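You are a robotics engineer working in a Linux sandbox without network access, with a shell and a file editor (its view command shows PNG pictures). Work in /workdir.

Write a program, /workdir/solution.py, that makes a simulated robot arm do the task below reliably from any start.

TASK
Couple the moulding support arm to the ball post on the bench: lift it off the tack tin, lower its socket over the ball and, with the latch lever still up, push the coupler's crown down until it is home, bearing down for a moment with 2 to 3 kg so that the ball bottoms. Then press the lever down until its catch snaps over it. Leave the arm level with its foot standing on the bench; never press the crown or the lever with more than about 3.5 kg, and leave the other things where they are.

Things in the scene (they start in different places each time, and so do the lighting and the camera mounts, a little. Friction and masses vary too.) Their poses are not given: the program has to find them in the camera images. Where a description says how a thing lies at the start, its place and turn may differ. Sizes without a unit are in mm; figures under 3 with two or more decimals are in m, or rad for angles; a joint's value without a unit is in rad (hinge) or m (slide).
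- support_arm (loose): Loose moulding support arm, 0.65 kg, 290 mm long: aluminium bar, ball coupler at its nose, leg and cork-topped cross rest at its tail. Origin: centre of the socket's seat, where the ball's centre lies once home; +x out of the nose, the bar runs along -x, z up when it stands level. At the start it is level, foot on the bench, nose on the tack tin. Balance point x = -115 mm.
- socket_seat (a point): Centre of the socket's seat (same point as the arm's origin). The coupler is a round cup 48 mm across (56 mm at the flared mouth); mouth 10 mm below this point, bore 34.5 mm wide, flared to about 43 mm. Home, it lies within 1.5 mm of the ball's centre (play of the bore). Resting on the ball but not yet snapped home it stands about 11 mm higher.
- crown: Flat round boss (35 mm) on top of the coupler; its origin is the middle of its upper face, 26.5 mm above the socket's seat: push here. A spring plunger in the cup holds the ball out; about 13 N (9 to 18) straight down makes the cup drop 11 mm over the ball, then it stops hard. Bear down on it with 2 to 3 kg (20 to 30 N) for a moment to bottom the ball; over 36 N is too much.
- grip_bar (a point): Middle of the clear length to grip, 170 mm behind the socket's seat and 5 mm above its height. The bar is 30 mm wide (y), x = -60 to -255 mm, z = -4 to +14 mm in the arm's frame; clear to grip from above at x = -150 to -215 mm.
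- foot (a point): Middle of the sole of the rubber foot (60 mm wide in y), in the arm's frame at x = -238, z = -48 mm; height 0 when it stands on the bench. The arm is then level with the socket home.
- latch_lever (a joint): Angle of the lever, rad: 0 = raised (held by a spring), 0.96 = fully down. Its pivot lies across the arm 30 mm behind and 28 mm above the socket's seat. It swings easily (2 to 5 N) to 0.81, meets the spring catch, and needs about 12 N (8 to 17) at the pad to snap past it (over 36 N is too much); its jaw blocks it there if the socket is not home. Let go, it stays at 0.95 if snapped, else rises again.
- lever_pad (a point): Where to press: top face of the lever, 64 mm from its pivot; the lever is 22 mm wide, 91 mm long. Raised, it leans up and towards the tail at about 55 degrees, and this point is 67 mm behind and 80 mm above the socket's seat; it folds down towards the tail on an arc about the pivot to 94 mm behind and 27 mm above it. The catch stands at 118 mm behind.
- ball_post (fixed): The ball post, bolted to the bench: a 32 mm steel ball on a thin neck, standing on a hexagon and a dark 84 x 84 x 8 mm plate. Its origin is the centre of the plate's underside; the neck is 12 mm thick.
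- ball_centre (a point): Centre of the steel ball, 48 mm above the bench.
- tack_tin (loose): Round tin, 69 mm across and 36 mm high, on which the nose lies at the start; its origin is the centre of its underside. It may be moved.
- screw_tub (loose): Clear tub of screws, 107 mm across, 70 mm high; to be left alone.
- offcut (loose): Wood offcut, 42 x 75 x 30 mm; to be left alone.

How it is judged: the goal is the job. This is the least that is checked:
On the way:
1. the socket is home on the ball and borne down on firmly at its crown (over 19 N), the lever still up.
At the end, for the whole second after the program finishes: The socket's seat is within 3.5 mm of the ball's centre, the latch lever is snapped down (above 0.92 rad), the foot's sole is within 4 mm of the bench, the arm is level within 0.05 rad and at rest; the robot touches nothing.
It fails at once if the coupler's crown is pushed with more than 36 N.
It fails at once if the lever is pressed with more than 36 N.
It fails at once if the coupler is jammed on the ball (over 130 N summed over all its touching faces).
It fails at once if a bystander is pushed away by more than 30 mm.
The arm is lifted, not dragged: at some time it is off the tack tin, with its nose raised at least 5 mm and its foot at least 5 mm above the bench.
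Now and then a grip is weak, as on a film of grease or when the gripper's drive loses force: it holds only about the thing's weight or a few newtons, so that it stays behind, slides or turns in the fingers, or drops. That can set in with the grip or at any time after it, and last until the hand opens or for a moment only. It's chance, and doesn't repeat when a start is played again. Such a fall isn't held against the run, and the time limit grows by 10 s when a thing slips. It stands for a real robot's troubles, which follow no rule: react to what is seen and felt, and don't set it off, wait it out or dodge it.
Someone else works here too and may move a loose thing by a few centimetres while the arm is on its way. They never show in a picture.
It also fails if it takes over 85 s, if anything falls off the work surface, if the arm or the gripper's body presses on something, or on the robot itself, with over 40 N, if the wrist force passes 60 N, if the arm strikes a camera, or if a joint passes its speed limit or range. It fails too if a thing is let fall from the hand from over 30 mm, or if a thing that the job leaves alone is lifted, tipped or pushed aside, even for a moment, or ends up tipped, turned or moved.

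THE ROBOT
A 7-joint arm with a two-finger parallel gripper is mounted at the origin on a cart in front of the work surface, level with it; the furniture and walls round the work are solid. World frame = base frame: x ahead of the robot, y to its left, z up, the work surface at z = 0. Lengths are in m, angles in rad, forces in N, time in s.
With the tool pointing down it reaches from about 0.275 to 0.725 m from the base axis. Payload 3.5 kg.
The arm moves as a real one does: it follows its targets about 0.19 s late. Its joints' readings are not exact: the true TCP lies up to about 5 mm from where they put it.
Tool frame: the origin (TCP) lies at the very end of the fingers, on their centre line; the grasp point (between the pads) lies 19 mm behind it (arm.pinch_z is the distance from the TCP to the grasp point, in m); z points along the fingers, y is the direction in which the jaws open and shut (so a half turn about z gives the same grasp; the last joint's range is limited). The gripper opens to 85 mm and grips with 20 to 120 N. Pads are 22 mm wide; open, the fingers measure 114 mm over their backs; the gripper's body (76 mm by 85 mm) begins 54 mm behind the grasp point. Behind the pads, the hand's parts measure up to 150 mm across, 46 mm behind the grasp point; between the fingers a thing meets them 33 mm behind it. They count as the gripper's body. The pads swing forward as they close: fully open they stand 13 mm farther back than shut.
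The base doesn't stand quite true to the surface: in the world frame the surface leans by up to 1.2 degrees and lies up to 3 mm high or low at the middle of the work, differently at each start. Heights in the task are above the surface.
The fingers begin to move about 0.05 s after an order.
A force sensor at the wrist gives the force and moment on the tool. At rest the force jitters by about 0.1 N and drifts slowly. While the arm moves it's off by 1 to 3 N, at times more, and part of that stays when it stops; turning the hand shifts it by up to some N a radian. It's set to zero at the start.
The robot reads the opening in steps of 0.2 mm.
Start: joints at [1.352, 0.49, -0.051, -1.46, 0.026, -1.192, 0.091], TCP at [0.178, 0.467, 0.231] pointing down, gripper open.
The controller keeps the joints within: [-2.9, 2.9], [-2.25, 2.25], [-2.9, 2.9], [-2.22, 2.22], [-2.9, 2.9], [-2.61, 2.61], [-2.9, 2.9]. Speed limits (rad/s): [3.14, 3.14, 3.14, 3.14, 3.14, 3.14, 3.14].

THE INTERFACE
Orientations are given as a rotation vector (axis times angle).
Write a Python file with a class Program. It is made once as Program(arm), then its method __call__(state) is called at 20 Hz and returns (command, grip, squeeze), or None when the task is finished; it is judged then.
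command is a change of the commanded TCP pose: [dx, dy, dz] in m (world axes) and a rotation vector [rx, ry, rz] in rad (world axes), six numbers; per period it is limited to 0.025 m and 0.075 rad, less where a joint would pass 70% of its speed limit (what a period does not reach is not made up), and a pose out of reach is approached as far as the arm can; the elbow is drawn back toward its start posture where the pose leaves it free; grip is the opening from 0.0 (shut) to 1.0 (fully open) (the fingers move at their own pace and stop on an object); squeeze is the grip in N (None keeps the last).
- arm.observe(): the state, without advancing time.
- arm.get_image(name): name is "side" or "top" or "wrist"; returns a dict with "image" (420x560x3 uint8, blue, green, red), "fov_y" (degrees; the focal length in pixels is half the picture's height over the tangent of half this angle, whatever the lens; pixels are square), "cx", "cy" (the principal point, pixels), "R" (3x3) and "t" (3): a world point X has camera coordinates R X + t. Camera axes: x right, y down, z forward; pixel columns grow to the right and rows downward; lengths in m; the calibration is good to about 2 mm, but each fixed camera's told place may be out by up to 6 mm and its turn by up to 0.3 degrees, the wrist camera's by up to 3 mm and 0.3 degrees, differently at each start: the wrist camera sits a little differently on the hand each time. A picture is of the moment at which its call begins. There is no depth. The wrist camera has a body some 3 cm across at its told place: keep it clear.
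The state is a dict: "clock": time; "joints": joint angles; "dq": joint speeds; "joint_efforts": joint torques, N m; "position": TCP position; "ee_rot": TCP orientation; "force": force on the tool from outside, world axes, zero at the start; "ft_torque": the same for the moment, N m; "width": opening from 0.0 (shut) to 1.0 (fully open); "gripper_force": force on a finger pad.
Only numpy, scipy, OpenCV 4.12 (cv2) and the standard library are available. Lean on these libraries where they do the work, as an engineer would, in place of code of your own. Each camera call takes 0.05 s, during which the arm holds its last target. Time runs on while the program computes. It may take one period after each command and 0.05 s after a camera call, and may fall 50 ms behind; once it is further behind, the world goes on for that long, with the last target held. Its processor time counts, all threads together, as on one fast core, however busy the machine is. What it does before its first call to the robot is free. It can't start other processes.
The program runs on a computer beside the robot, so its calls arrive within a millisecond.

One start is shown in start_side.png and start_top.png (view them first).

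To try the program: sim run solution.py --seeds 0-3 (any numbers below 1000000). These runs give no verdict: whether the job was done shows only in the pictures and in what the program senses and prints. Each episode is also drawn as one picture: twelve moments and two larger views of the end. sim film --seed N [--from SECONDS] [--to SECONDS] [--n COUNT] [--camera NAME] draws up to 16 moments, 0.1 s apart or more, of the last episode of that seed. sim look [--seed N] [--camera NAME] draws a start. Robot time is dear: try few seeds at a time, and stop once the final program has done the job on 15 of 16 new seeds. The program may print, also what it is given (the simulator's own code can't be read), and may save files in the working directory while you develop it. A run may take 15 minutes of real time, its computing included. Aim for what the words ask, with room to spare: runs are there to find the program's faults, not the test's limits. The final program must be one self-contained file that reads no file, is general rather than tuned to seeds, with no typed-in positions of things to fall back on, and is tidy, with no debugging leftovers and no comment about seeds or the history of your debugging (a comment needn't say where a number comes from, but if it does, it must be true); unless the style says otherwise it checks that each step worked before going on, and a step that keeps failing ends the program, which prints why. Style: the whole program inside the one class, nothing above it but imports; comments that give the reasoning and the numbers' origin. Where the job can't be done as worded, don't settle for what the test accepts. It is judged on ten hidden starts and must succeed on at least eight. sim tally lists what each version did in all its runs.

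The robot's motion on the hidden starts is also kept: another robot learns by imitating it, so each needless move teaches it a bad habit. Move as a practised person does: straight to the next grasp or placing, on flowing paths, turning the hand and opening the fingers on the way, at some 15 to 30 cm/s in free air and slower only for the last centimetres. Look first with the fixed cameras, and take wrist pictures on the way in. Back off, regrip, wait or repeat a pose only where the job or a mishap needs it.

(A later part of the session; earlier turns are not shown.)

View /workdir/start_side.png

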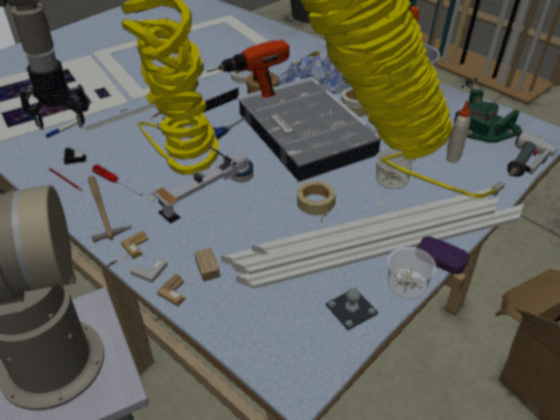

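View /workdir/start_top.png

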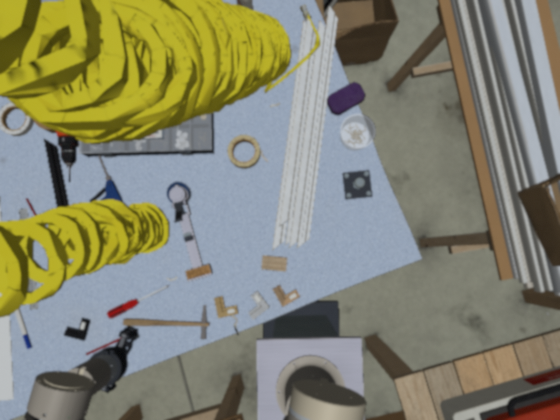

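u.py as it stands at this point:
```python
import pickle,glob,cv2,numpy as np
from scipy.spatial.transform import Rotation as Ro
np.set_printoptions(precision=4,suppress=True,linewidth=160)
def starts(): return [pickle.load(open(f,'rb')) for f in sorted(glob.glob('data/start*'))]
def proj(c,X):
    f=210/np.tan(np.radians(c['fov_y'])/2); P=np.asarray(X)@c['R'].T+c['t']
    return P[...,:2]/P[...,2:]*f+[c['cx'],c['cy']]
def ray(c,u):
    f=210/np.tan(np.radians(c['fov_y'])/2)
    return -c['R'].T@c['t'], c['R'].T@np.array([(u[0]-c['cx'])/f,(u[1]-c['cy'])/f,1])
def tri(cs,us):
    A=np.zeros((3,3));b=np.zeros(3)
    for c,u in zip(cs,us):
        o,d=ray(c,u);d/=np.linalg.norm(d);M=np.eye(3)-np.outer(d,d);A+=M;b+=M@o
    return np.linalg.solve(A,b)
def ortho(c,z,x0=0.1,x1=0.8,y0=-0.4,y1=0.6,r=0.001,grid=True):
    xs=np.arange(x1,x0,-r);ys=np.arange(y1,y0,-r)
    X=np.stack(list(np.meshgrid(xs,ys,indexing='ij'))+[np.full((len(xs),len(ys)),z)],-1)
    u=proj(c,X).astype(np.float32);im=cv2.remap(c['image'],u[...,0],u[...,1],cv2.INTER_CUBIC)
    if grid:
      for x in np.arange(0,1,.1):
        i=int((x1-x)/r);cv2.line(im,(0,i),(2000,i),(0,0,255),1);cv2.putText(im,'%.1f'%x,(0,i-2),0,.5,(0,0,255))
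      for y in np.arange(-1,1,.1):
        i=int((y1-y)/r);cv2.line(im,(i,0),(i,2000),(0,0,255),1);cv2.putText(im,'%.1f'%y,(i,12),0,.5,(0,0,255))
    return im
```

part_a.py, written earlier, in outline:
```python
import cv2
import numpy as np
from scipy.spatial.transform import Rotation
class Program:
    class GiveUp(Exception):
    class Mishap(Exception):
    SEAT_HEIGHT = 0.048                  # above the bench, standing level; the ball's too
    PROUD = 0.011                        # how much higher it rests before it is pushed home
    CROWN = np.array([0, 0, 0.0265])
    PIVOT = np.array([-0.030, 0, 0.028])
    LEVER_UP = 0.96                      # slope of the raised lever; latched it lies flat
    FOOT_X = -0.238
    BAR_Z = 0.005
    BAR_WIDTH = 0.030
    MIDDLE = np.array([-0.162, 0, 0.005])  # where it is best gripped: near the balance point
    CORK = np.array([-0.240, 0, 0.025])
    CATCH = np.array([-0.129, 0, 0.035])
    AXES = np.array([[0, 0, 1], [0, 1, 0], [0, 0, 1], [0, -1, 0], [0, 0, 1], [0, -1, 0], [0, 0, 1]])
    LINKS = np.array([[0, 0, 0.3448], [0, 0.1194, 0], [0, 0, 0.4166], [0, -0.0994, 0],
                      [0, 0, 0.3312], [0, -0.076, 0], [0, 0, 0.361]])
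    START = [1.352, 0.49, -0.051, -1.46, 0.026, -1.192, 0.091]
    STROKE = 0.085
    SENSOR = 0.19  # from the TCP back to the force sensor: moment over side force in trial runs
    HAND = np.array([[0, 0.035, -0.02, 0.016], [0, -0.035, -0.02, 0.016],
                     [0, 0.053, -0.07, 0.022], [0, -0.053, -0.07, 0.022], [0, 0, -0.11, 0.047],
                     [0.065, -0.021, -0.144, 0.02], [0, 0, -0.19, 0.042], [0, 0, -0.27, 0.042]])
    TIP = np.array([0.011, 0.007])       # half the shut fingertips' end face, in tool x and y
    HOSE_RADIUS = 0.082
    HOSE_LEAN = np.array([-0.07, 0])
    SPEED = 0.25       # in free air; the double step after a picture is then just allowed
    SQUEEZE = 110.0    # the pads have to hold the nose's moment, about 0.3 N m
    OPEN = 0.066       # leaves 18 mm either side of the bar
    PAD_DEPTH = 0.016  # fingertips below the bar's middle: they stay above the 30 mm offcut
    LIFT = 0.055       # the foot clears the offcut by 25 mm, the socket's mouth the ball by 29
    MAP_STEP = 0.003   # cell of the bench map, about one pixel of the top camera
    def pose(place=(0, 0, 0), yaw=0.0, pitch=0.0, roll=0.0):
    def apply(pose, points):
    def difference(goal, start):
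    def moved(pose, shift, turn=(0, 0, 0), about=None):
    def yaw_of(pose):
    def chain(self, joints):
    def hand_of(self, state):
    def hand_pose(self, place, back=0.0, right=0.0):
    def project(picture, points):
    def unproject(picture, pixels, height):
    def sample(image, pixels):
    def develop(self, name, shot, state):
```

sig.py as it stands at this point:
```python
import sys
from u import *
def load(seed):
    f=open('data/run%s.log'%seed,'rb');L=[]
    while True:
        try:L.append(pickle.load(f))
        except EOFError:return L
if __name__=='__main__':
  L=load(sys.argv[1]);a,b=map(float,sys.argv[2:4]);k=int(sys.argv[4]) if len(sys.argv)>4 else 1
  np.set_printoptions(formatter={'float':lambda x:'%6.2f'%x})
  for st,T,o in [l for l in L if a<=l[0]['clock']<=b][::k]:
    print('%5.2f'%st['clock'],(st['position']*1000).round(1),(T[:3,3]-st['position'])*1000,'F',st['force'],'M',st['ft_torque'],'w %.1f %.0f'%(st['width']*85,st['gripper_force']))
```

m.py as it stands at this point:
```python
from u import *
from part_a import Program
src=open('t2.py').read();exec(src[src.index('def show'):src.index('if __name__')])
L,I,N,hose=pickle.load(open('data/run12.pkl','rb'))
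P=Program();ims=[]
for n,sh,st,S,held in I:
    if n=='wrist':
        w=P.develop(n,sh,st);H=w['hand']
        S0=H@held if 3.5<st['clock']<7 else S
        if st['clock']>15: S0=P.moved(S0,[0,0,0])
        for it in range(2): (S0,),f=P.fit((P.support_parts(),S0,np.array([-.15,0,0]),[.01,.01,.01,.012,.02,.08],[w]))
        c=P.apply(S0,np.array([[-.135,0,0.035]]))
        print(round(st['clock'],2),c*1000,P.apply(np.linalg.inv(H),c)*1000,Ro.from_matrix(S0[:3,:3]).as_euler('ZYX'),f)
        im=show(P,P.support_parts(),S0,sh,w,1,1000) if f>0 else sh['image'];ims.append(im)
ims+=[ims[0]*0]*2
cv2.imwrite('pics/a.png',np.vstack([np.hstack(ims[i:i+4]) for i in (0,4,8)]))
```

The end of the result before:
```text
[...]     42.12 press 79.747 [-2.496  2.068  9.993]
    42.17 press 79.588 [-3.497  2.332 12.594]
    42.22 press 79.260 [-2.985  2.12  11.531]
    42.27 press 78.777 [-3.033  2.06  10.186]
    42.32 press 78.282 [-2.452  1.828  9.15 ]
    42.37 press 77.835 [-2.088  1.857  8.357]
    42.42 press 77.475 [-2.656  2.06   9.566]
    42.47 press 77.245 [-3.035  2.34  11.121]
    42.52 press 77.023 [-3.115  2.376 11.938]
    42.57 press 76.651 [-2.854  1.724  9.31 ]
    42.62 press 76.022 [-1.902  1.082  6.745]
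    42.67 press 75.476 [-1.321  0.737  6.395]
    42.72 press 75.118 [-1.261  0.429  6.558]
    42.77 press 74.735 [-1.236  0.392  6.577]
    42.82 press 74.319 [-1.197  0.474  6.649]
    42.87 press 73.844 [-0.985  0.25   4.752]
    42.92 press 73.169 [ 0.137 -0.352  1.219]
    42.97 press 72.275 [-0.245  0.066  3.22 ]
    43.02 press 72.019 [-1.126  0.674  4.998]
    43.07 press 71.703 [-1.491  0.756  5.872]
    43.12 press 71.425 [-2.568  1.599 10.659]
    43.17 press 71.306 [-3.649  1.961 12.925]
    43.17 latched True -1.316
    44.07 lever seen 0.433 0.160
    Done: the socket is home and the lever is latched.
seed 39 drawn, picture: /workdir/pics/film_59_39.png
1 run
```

```bash
cd /workdir; cp data/run39.pkl data/cal39.pkl; python3 sig.py 39 19.7 22.1; python3 - <<'E'
from sig import *
L=load(39)
print('rest errors')
for k in range(5,len(L)-1):
    if np.abs(L[k][1]-L[k-7][1]).max()<1e-9 and np.abs(L[k][1]-L[k+1][1]).max()>0: print(round(L[k][0]['clock'],2),(L[k][1][:3,3]-L[k][0]['position'])*1000)
from scipy.optimize import least_squares
seg=[l for l in L if 20.3<l[0]['clock']<21.9]
T=np.array([l[0]['clock'] for l in seg]);z=np.array([l[0]['position'][2] for l in seg])*1000;c=np.array([l[1][2,3] for l in seg])*1000;F=np.array([l[0]['force'][2] for l in seg])
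t=np.arange(T[0],T[-1]+.01,.005);cs=c[np.searchsorted(T,t+1e-6)-1]
for d,tau in ((18,.11),(10,.05),(5,.05),(15,.03),(10,.14),(0,.19)):
    x=c[0]+1.2;Y=[]
    for i in range(len(t)): Y.append(x);x+=(cs[max(i-d,0)]-x)*(1-np.exp(-.005/tau))
    e=z-np.array(Y)[np.round((T-T[0])/.005).astype(int)];m=T>21.1
    A=np.c_[e,np.cumsum(e)*.05,T,T*0+1][m];x=np.linalg.lstsq(A,F[m],rcond=None)[0];print(d,tau,x,np.std(A@x-F[m]),e[m].round(2))
E
cat > m.py <<'E'
from u import *
from part_a import Program
src=open('t2.py').read();exec(src[src.index('def show'):src.index('if __name__')])
L,I,N,hose=pickle.load(open('data/cal39.pkl','rb'))
P=Program();ims=[];S=[n for n in N if n[1]=='CAL'][0][2];print(S[:3,3])
for n,sh,st,S0,held in I:
    if n=='wrist' and (22<st['clock']<40 or st['clock']<2.5):
        w=P.develop(n,sh,st);H=w['hand'];S0=S if st['clock']>3 else I[2][3]
        for it in range(2): (S0,),f=P.fit((P.support_parts(),S0,np.array([-.15,0,0]),[.01,.01,.01,.012,.012,.08],[w]))
        p0=P.pose(S[:3,3],.5);p0[:3,:3]=P.search(P.post_marks(),np.zeros(3),S[None,:3,3],np.radians(np.arange(0,90,5)),0.,[P.develop(*I[0][:3])])[0][:3,:3]
        (p,),g=P.fit((P.post_parts(),p0,np.zeros(3),[.01,.01,.01,.01,.01,.1],[w]))
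        print(round(st['clock'],2),P.apply(np.linalg.inv(S)@S0,np.array([[0,0,0],[-.15,0,0]])).ravel()*1000,Ro.from_matrix(S0[:3,:3]).as_euler('ZYX'),f,'post',(np.linalg.inv(S)@p)[:3,3]*1000,g)
        im=show(P,P.support_parts(),S0,sh,w,1,1000) if f>0 else sh['image'];ims.append(im)
ims+=[ims[0]*0]*2
cv2.imwrite('pics/a.png',np.vstack([np.hstack(ims[i:i+4]) for i in (0,4,8,12)]))
E
python3 m.py
```

View /workdir/pics/a.png

```text
19.72 [665.70 -182.50  87.30] [  1.34  -0.60  -6.43] F [  1.18  -2.02  -0.37] M [  0.02   0.03  -0.04] w 0.0 0
19.77 [666.40 -182.80  85.60] [  0.69  -0.29  -5.32] F [  0.67  -2.30  -0.09] M [  0.00   0.02  -0.05] w 0.0 0
19.82 [667.10 -183.10  84.70] [ -0.00   0.01  -4.98] F [  0.81  -2.40   0.21] M [  0.00   0.03  -0.04] w 0.0 0
19.87 [667.60 -183.40  84.00] [ -0.58   0.24  -4.95] F [  0.86  -2.07   0.26] M [ -0.01   0.00  -0.04] w 0.0 0
19.92 [667.80 -183.50  83.30] [ -0.73   0.34  -4.81] F [  0.86  -1.90   0.14] M [  0.00   0.00  -0.04] w 0.0 0
19.97 [667.60 -183.40  82.30] [ -0.55   0.28  -4.41] F [  0.60  -1.71   0.41] M [  0.00   0.02  -0.03] w 0.0 0
20.02 [667.40 -183.30  81.20] [ -0.31   0.17  -3.97] F [  0.52  -1.73   0.64] M [  0.02   0.02  -0.04] w 0.0 0
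20.07 [667.40 -183.30  80.70] [ -0.38   0.12  -3.79] F [ -0.27  -0.47   5.25] M [  0.26   0.20  -0.02] w 0.0 2
20.12 [667.50 -183.20  80.40] [ -0.48   0.15  -3.79] F [ -1.37   0.52  10.46] M [  0.50   0.39  -0.04] w 0.0 5
20.17 [667.60 -183.20  80.30] [ -0.60   0.16  -3.88] F [ -2.68   1.19  13.32] M [  0.63   0.61  -0.03] w 0.0 7
20.22 [667.60 -183.20  80.10] [ -0.72   0.18  -4.01] F [ -2.76   1.24  13.05] M [  0.63   0.64  -0.05] w 0.0 6
20.27 [667.60 -183.20  79.80] [ -0.76   0.30  -3.90] F [ -3.87   1.68  15.75] M [  0.73   0.85  -0.06] w 0.0 8
20.32 [667.60 -183.30  79.60] [ -0.83   0.41  -4.15] F [ -4.62   1.62  13.88] M [  0.69   0.99  -0.05] w 0.0 7
20.37 [667.50 -183.30  79.10] [ -0.81   0.50  -4.08] F [ -2.97   0.56  11.65] M [  0.50   0.79  -0.05] w 0.0 6
20.42 [667.30 -183.40  78.60] [ -0.76   0.62  -3.85] F [ -3.43   0.45  13.44] M [  0.53   0.77  -0.05] w 0.0 7
20.47 [667.30 -183.40  78.40] [ -0.80   0.71  -3.83] F [ -3.61   0.75  15.36] M [  0.57   0.84  -0.04] w 0.0 8
20.52 [667.20 -183.40  77.90] [ -0.81   0.74  -3.91] F [ -1.96  -0.49   9.21] M [  0.28   0.71  -0.05] w 0.0 4
20.57 [667.20 -183.40  77.30] [ -0.78   0.80  -3.72] F [ -1.80  -0.63  10.42] M [  0.29   0.54  -0.04] w 0.0 5
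20.62 [667.10 -183.50  77.00] [ -0.80   0.86  -3.81] F [ -1.95  -0.52  11.60] M [  0.30   0.54  -0.04] w 0.0 6
20.67 [667.10 -183.50  76.60] [ -0.81   0.88  -3.81] F [ -0.89  -1.31  10.63] M [  0.15   0.37  -0.04] w -0.0 5
20.72 [667.10 -183.50  75.90] [ -0.82   0.92  -3.72] F [ -0.47  -1.44   9.14] M [  0.08   0.24  -0.04] w -0.0 4
20.77 [667.10 -183.50  75.60] [ -0.85   0.94  -3.88] F [ -0.67  -1.51   9.43] M [  0.13   0.26  -0.04] w -0.0 4
20.82 [667.10 -183.50  75.20] [ -0.86   0.91  -3.98] F [  0.27  -2.55   6.17] M [ -0.07   0.09  -0.04] w -0.0 3
20.87 [667.20 -183.50  74.50] [ -0.90   0.92  -3.87] F [  0.74  -2.16   6.97] M [ -0.03  -0.04  -0.04] w -0.0 3
20.92 [667.20 -183.50  74.20] [ -0.94   0.93  -4.17] F [  0.63  -2.36   4.41] M [ -0.09   0.03  -0.04] w -0.0 2
20.97 [667.20 -183.50  73.60] [ -0.96   0.92  -4.13] F [  2.05  -2.79   4.60] M [ -0.22  -0.22  -0.04] w -0.0 2
21.02 [667.20 -183.50  73.00] [ -0.99   0.94  -4.13] F [  1.86  -2.88   2.61] M [ -0.20  -0.28  -0.07] w -0.0 1
21.07 [667.30 -183.50  72.40] [ -1.03   0.92  -4.09] F [  2.81  -2.97   3.27] M [ -0.31  -0.45  -0.04] w -0.0 1
21.12 [667.30 -183.50  71.70] [ -1.03   0.89  -3.86] F [  3.47  -3.06   5.87] M [ -0.34  -0.69  -0.05] w -0.0 3
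21.17 [667.30 -183.50  71.50] [ -1.04   0.91  -3.95] F [  2.07  -2.41  10.11] M [ -0.12  -0.31  -0.05] w -0.0 5
21.22 [667.40 -183.50  71.40] [ -1.06   0.92  -3.85] F [  0.76  -1.42  16.31] M [  0.10  -0.01  -0.04] w -0.0 8
21.27 [667.40 -183.50  71.30] [ -1.09   0.95  -3.93] F [ -0.57  -0.68  18.10] M [  0.25   0.22  -0.04] w -0.0 9
21.32 [667.40 -183.50  71.30] [ -1.14   0.98  -3.92] F [ -1.52  -0.24  20.56] M [  0.37   0.45  -0.04] w -0.0 10
21.37 [667.40 -183.50  71.30] [ -1.20   1.02  -3.87] F [ -2.39   0.17  22.67] M [  0.46   0.61  -0.05] w -0.0 11
21.42 [667.40 -183.50  71.20] [ -1.28   1.07  -3.83] F [ -2.90   0.60  23.86] M [  0.52   0.72  -0.06] w -0.0 12
21.47 [667.40 -183.50  71.20] [ -1.35   1.12  -3.74] F [ -3.38   0.90  25.24] M [  0.57   0.80  -0.04] w -0.0 12
21.52 [667.40 -183.50  71.20] [ -1.44   1.18  -3.60] F [ -3.59   1.10  26.70] M [  0.62   0.85  -0.04] w -0.0 13
21.57 [667.40 -183.50  71.20] [ -1.52   1.24  -3.43] F [ -3.72   1.17  28.08] M [  0.65   0.87  -0.06] w -0.0 14
21.62 [667.50 -183.50  71.20] [ -1.61   1.30  -3.22] F [ -3.70   1.29  29.37] M [  0.68   0.89  -0.04] w -0.0 15
21.67 [667.40 -183.50  71.10] [ -1.69   1.37  -2.97] F [ -3.73   1.47  30.71] M [  0.69   0.86  -0.05] w -0.0 15
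21.72 [667.40 -183.50  71.10] [ -1.65   1.33  -0.71] F [ -3.65   1.58  31.90] M [  0.69   0.83  -0.05] w -0.0 16
21.77 [667.40 -183.50  71.10] [ -1.55   1.27   3.79] F [ -3.34   1.43  32.85] M [  0.69   0.76  -0.05] w -0.0 16
21.82 [667.40 -183.50  71.10] [ -1.42   1.16  10.51] F [ -3.29   0.81  31.61] M [  0.57   0.76  -0.05] w -0.0 16
21.87 [667.40 -183.50  71.20] [ -1.19   1.01  19.38] F [  0.88  -1.90  22.18] M [  0.02  -0.03  -0.06] w -0.0 11
21.92 [667.00 -183.30  71.60] [ -0.59   0.71  29.01] F [  8.61  -5.79   5.79] M [ -0.58  -1.19  -0.05] w -0.0 2
21.97 [663.70 -181.90  72.10] [  2.94  -0.84  38.45] F [  0.28  -1.72  -1.76] M [  0.00   0.13  -0.05] w -0.0 0
22.02 [661.90 -180.70  75.60] [  4.86  -2.24  44.92] F [ -0.32  -1.15  -1.91] M [  0.05   0.11  -0.04] w 0.0 0
22.07 [662.50 -180.60  82.90] [  4.48  -2.40  47.59] F [  0.57  -1.04  -1.31] M [  0.03   0.01  -0.04] w 0.0 0
rest errors
6.19 [-0.2364 -1.0399 -1.0146]
14.52 [-0.5095 -0.593  -1.1846]
23.32 [0.0537 0.3802 0.6467]
24.37 [-0.2522  0.3054  0.3261]
25.47 [ 0.5591 -0.157   1.0929]
26.67 [ 0.221   0.9017 -0.8724]
28.07 [-0.1567 -0.9337  0.097 ]
29.17 [0.2252 1.0717 0.2011]
30.22 [-0.1943  0.1221 -0.87  ]
31.22 [0.535  0.05   1.0116]
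32.92 [ 0.1394  0.8731 -0.8446]
35.67 [ 0.3561 -0.6256  0.462 ]
37.52 [ 0.0996 -0.3485 -0.3934]
38.62 [ 0.1582  0.1093 -0.141 ]
18 0.11 [ 5.9861  7.2415 -4.8031 88.151 ] 1.2384161575192794 [1.36 1.76 2.22 2.69 3.05 3.29 3.48 3.6  3.66 3.68 3.66 3.59 3.49 3.34 3.01 1.88]
10 0.05 [    5.0461   -27.0585   132.7723 -2747.2919] 0.5466677144660418 [ 2.45  2.87  3.28  3.59  3.68  3.78  3.83  3.82  3.79  3.73  3.62  3.47  3.28  3.06  1.58 -1.71]
5 0.05 [    5.4082   -40.1067   186.0313 -3835.5399] 0.9865612339788291 [ 2.82  3.19  3.5   3.67  3.76  3.82  3.84  3.82  3.76  3.67  3.54  3.36  3.15  2.13 -0.53 -5.13]
15 0.03 [    5.1628   -26.9298   132.8659 -2749.2373] 0.48578281073225826 [ 2.48  2.9   3.31  3.63  3.73  3.8   3.84  3.83  3.8   3.73  3.62  3.47  3.28  3.06  1.7  -1.54]
10 0.14 [   4.7881   -4.7279   40.4895 -846.6814] 0.988938049340372 [1.49 1.88 2.31 2.73 3.01 3.24 3.42 3.53 3.59 3.61 3.58 3.51 3.4  3.25 2.49 0.71]
0 0.19 [    3.7581   -12.7648    69.7271 -1447.9673] 1.1621964084829814 [ 1.55  1.91  2.27  2.59  2.86  3.07  3.24  3.35  3.42  3.44  3.42  3.36  3.25  2.65  1.17 -1.43]
[ 0.6681 -0.1838  0.0446]
1.83 [-209.4187  296.9511   -0.0526 -358.7364  282.9184   -2.7565] [-0.3165 -0.018   0.0047] [57] post [0. 0. 0.] [0]
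2.13 [-210.6697  275.9482   -2.3055 -360.6614  274.5799   -3.0816] [-0.401  -0.0052  0.0176] [101] post [0. 0. 0.] [0]
2.43 [-213.0137  276.2434   -2.8828 -362.9989  274.307    -3.7167] [-0.3973 -0.0056  0.0263] [94] post [0. 0. 0.] [0]
23.37 [   0.551    -3.1532    0.3834 -149.449    -3.1221    0.3882] [-0.4104  0.      0.0009] [3] post [-0.6144 -1.9325 -1.0854] [33]
24.42 [  -4.6589   -4.1405  -17.4606 -154.6564   -4.6143  -18.2024] [-0.407  -0.0049  0.0048] [48] post [-0.4335 -0.7054 -0.589 ] [24]
25.52 [  -1.8532   -3.0229   -7.5232 -151.8417   -1.7382   -6.1811] [-0.4187  0.0089  0.0102] [54] post [-0.2252 -0.6966 -0.1738] [34]
26.72 [  -5.7402  -16.6227  -21.0772 -155.4037   -6.7649  -19.1631] [-0.4759  0.0128 -0.0011] [48] post [ 1.1515  1.0308 14.0366] [17]
28.12 [  -5.5208    4.704   -16.6453 -155.1347   -6.0027  -17.6587] [-0.3387 -0.0068 -0.0113] [47] post [-1.3937 -1.0095  0.8313] [24]
29.22 [  -2.0738   -2.4924  -10.2815 -152.0509   -0.8912   -8.2088] [-0.4208  0.0138  0.0136] [65] post [ 0.3159  0.1106 -0.9424] [12]
30.27 [  -3.4958   -3.1546  -14.4571 -153.4014   -1.0067   -9.5886] [-0.4245  0.0325  0.0153] [75] post [-0.3045 -0.9831 -0.1031] [4]
31.27 [  -1.6236   -1.2632  -10.7429 -151.6039   -0.6803   -8.3824] [-0.4141  0.0157  0.0175] [61] post [ 0.884   0.328  -1.7913] [7]
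32.97 [  -0.2743   -1.0234  -10.6763 -150.2697   -0.0361  -10.048 ] [-0.4167  0.0042  0.0206] [105] post [-4.4048  0.6185 -1.1131] [12]
35.72 [  -1.4055   -1.4985  -10.6056 -151.4026   -0.8093   -9.98  ] [-0.4148  0.0042  0.018 ] [103] post [ 0.0857 -0.0545  0.0084] [15]
37.57 [  -1.2545   -3.8434   -0.8848 -151.2493   -2.5939   -0.8726] [-0.4185  0.0001  0.0004] [3] post [-0.6195 -1.8316  0.8394] [33]
38.67 [  -3.9266   -4.0238  -16.2479 -153.9242   -4.5283  -16.9399] [-0.4068 -0.0046  0.0036] [41] post [-0.4538 -0.6638 -0.4052] [24]
```

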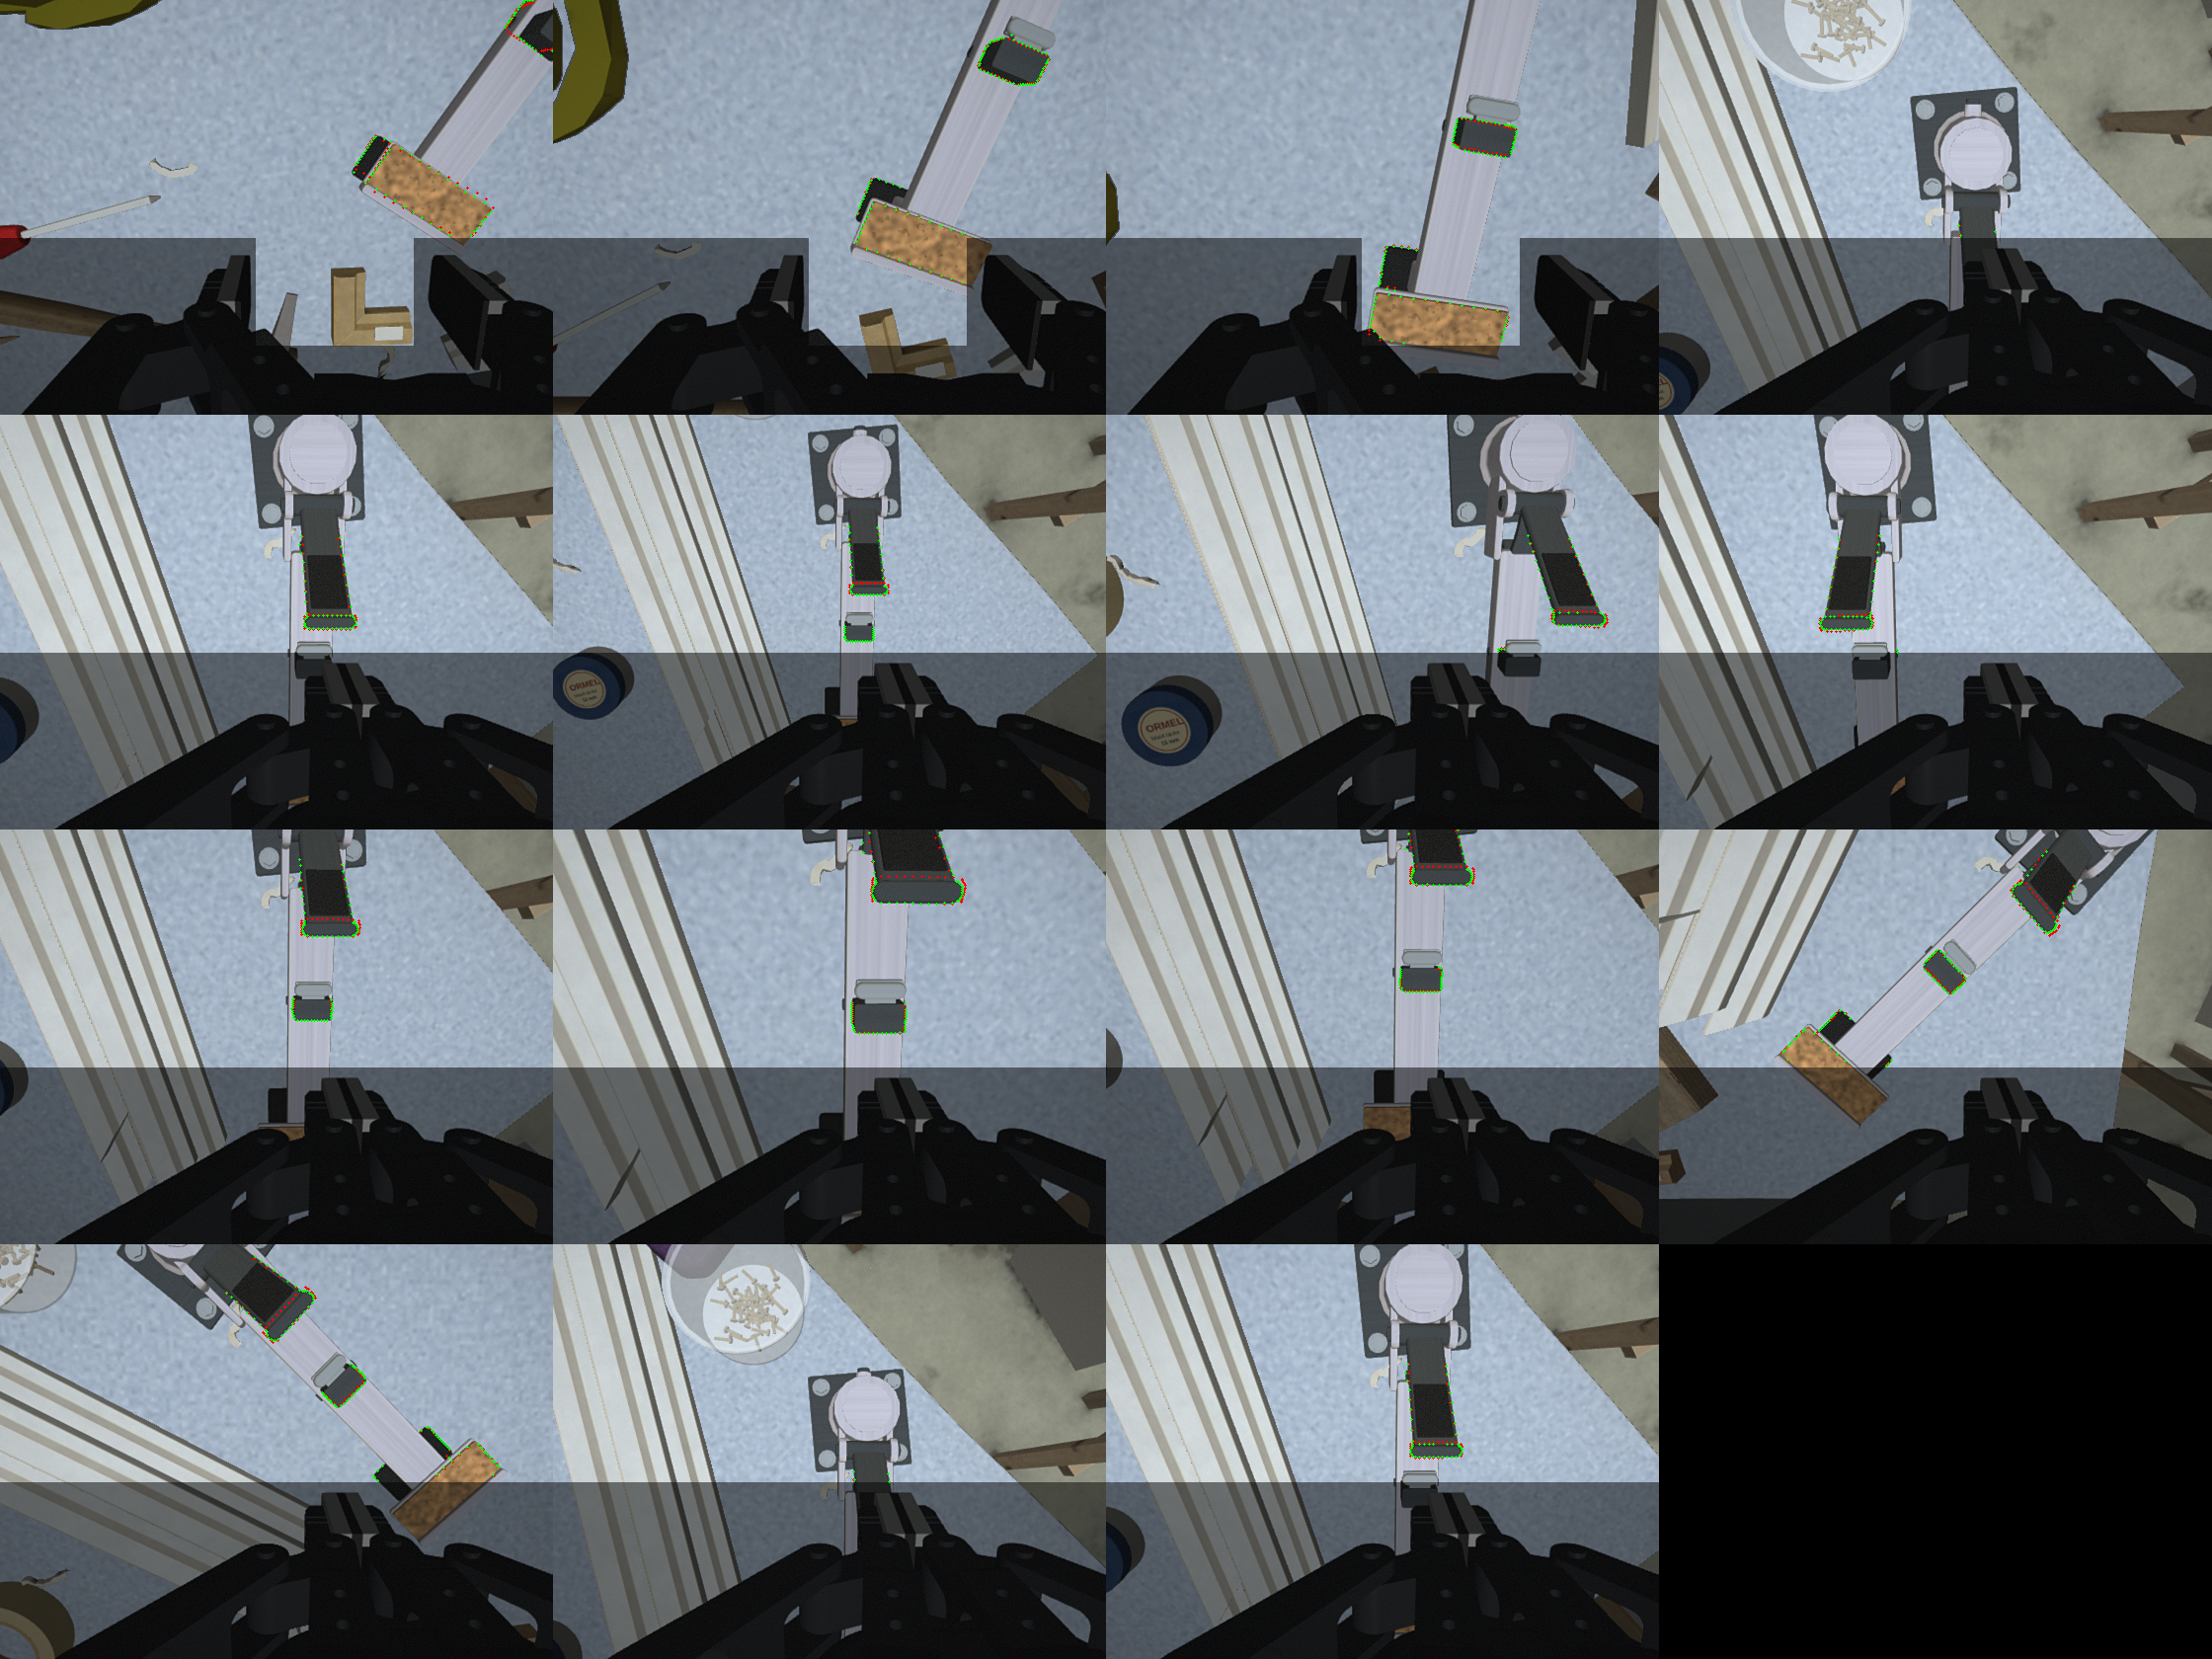

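```bash
cd /workdir; cat > cal.py <<'E'
from u import *
from part_a import Program
from scipy.optimize import minimize
L,I,N,hose=pickle.load(open('data/cal39.pkl','rb'))
P=Program();S=[n for n in N if n[1]=='CAL'][0][2];S=S@P.pose([-.0004,-.0008,0],-.004)
W=[P.develop(n,sh,st) for n,sh,st,_,_ in I if n=='wrist' and 22<st['clock']<40]
lever=P.lever_frame(P.LEVER_UP);base=P.support_parts()
def cost(parts,S,W,keep):
    parts=[(c,s if k==keep else None) for k,(c,s) in enumerate(parts)];tot=[]
    for w in W:
        _,m,g=P.edge_misses(parts,S,w,.003);tot+=list(np.where(np.isnan(m),4,m))
    tot=np.array(tot);return np.log1p((tot/.7)**2).mean() if len(tot)>20 else 9,len(tot)
def fitpart(k,make,x0,S,W):
    def f(x):
        p=list(base[:8])+[base[9]];p[k]=(make(x),p[k][1]);return cost(p,S,W,k)[0]
    x=np.array(x0,float);print(' from',f(x))
    for r in range(3): x=minimize(f,x,method='Nelder-Mead',options=dict(initial_simplex=np.r_[[x],x+np.eye(len(x))*1.5],xatol=.05,fatol=.002,maxfev=200)).x
    print(k,x,f(x))
fitpart(5,lambda x:P.box(x[0],x[1],x[2],14,x[3]),[-141.5,-128.7,12,35],S,W)
fitpart(7,lambda x:P.apply(lever,P.box(x[0],0,x[1],x[2],x[3])),[-93,11,-5,0],S,W)
fitpart(4,lambda x:P.box(x[0],x[1],x[2],x[3],x[3]),[-254,-226,37,25],S,W)
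fitpart(0,lambda x:P.box(x[0],x[1],x[2],-48,x[3]),[-252,-224,30,-38],S,W)
E
python3 cal.py; cat > m.py <<'E'
from u import *
L,I,N,hose=pickle.load(open('data/cal39.pkl','rb'))
W=[sh['image'] for n,sh,st,_,_ in I if n=='wrist' and 22<st['clock']<40]
z=lambda im:cv2.resize(np.clip(im*1.6,0,255).astype(np.uint8),None,fx=4,fy=4,interpolation=2)
cv2.imwrite('pics/a.png',np.hstack([z(W[6][:240,280:440]),z(W[8][:240,330:540]),z(W[3][30:270,360:520])]))
E
python3 m.py
```

View /workdir/pics/a.png

```text
 from 0.871623502845446
5 [-140.8482 -127.4194   11.8241   35.7283] 0.5842809203248724
 from 2.5110182833568357
7 [-90.0435  14.2186  -7.1352  -6.9367] 1.7713964349491373
 from 2.2811643929170278
4 [-252.6485 -227.0217   35.9272   26.4167] 1.331722117535866
 from 2.045156179411009
0 [-251.9027 -221.1587   29.0943  -39.7206] 1.1993620470034188
```

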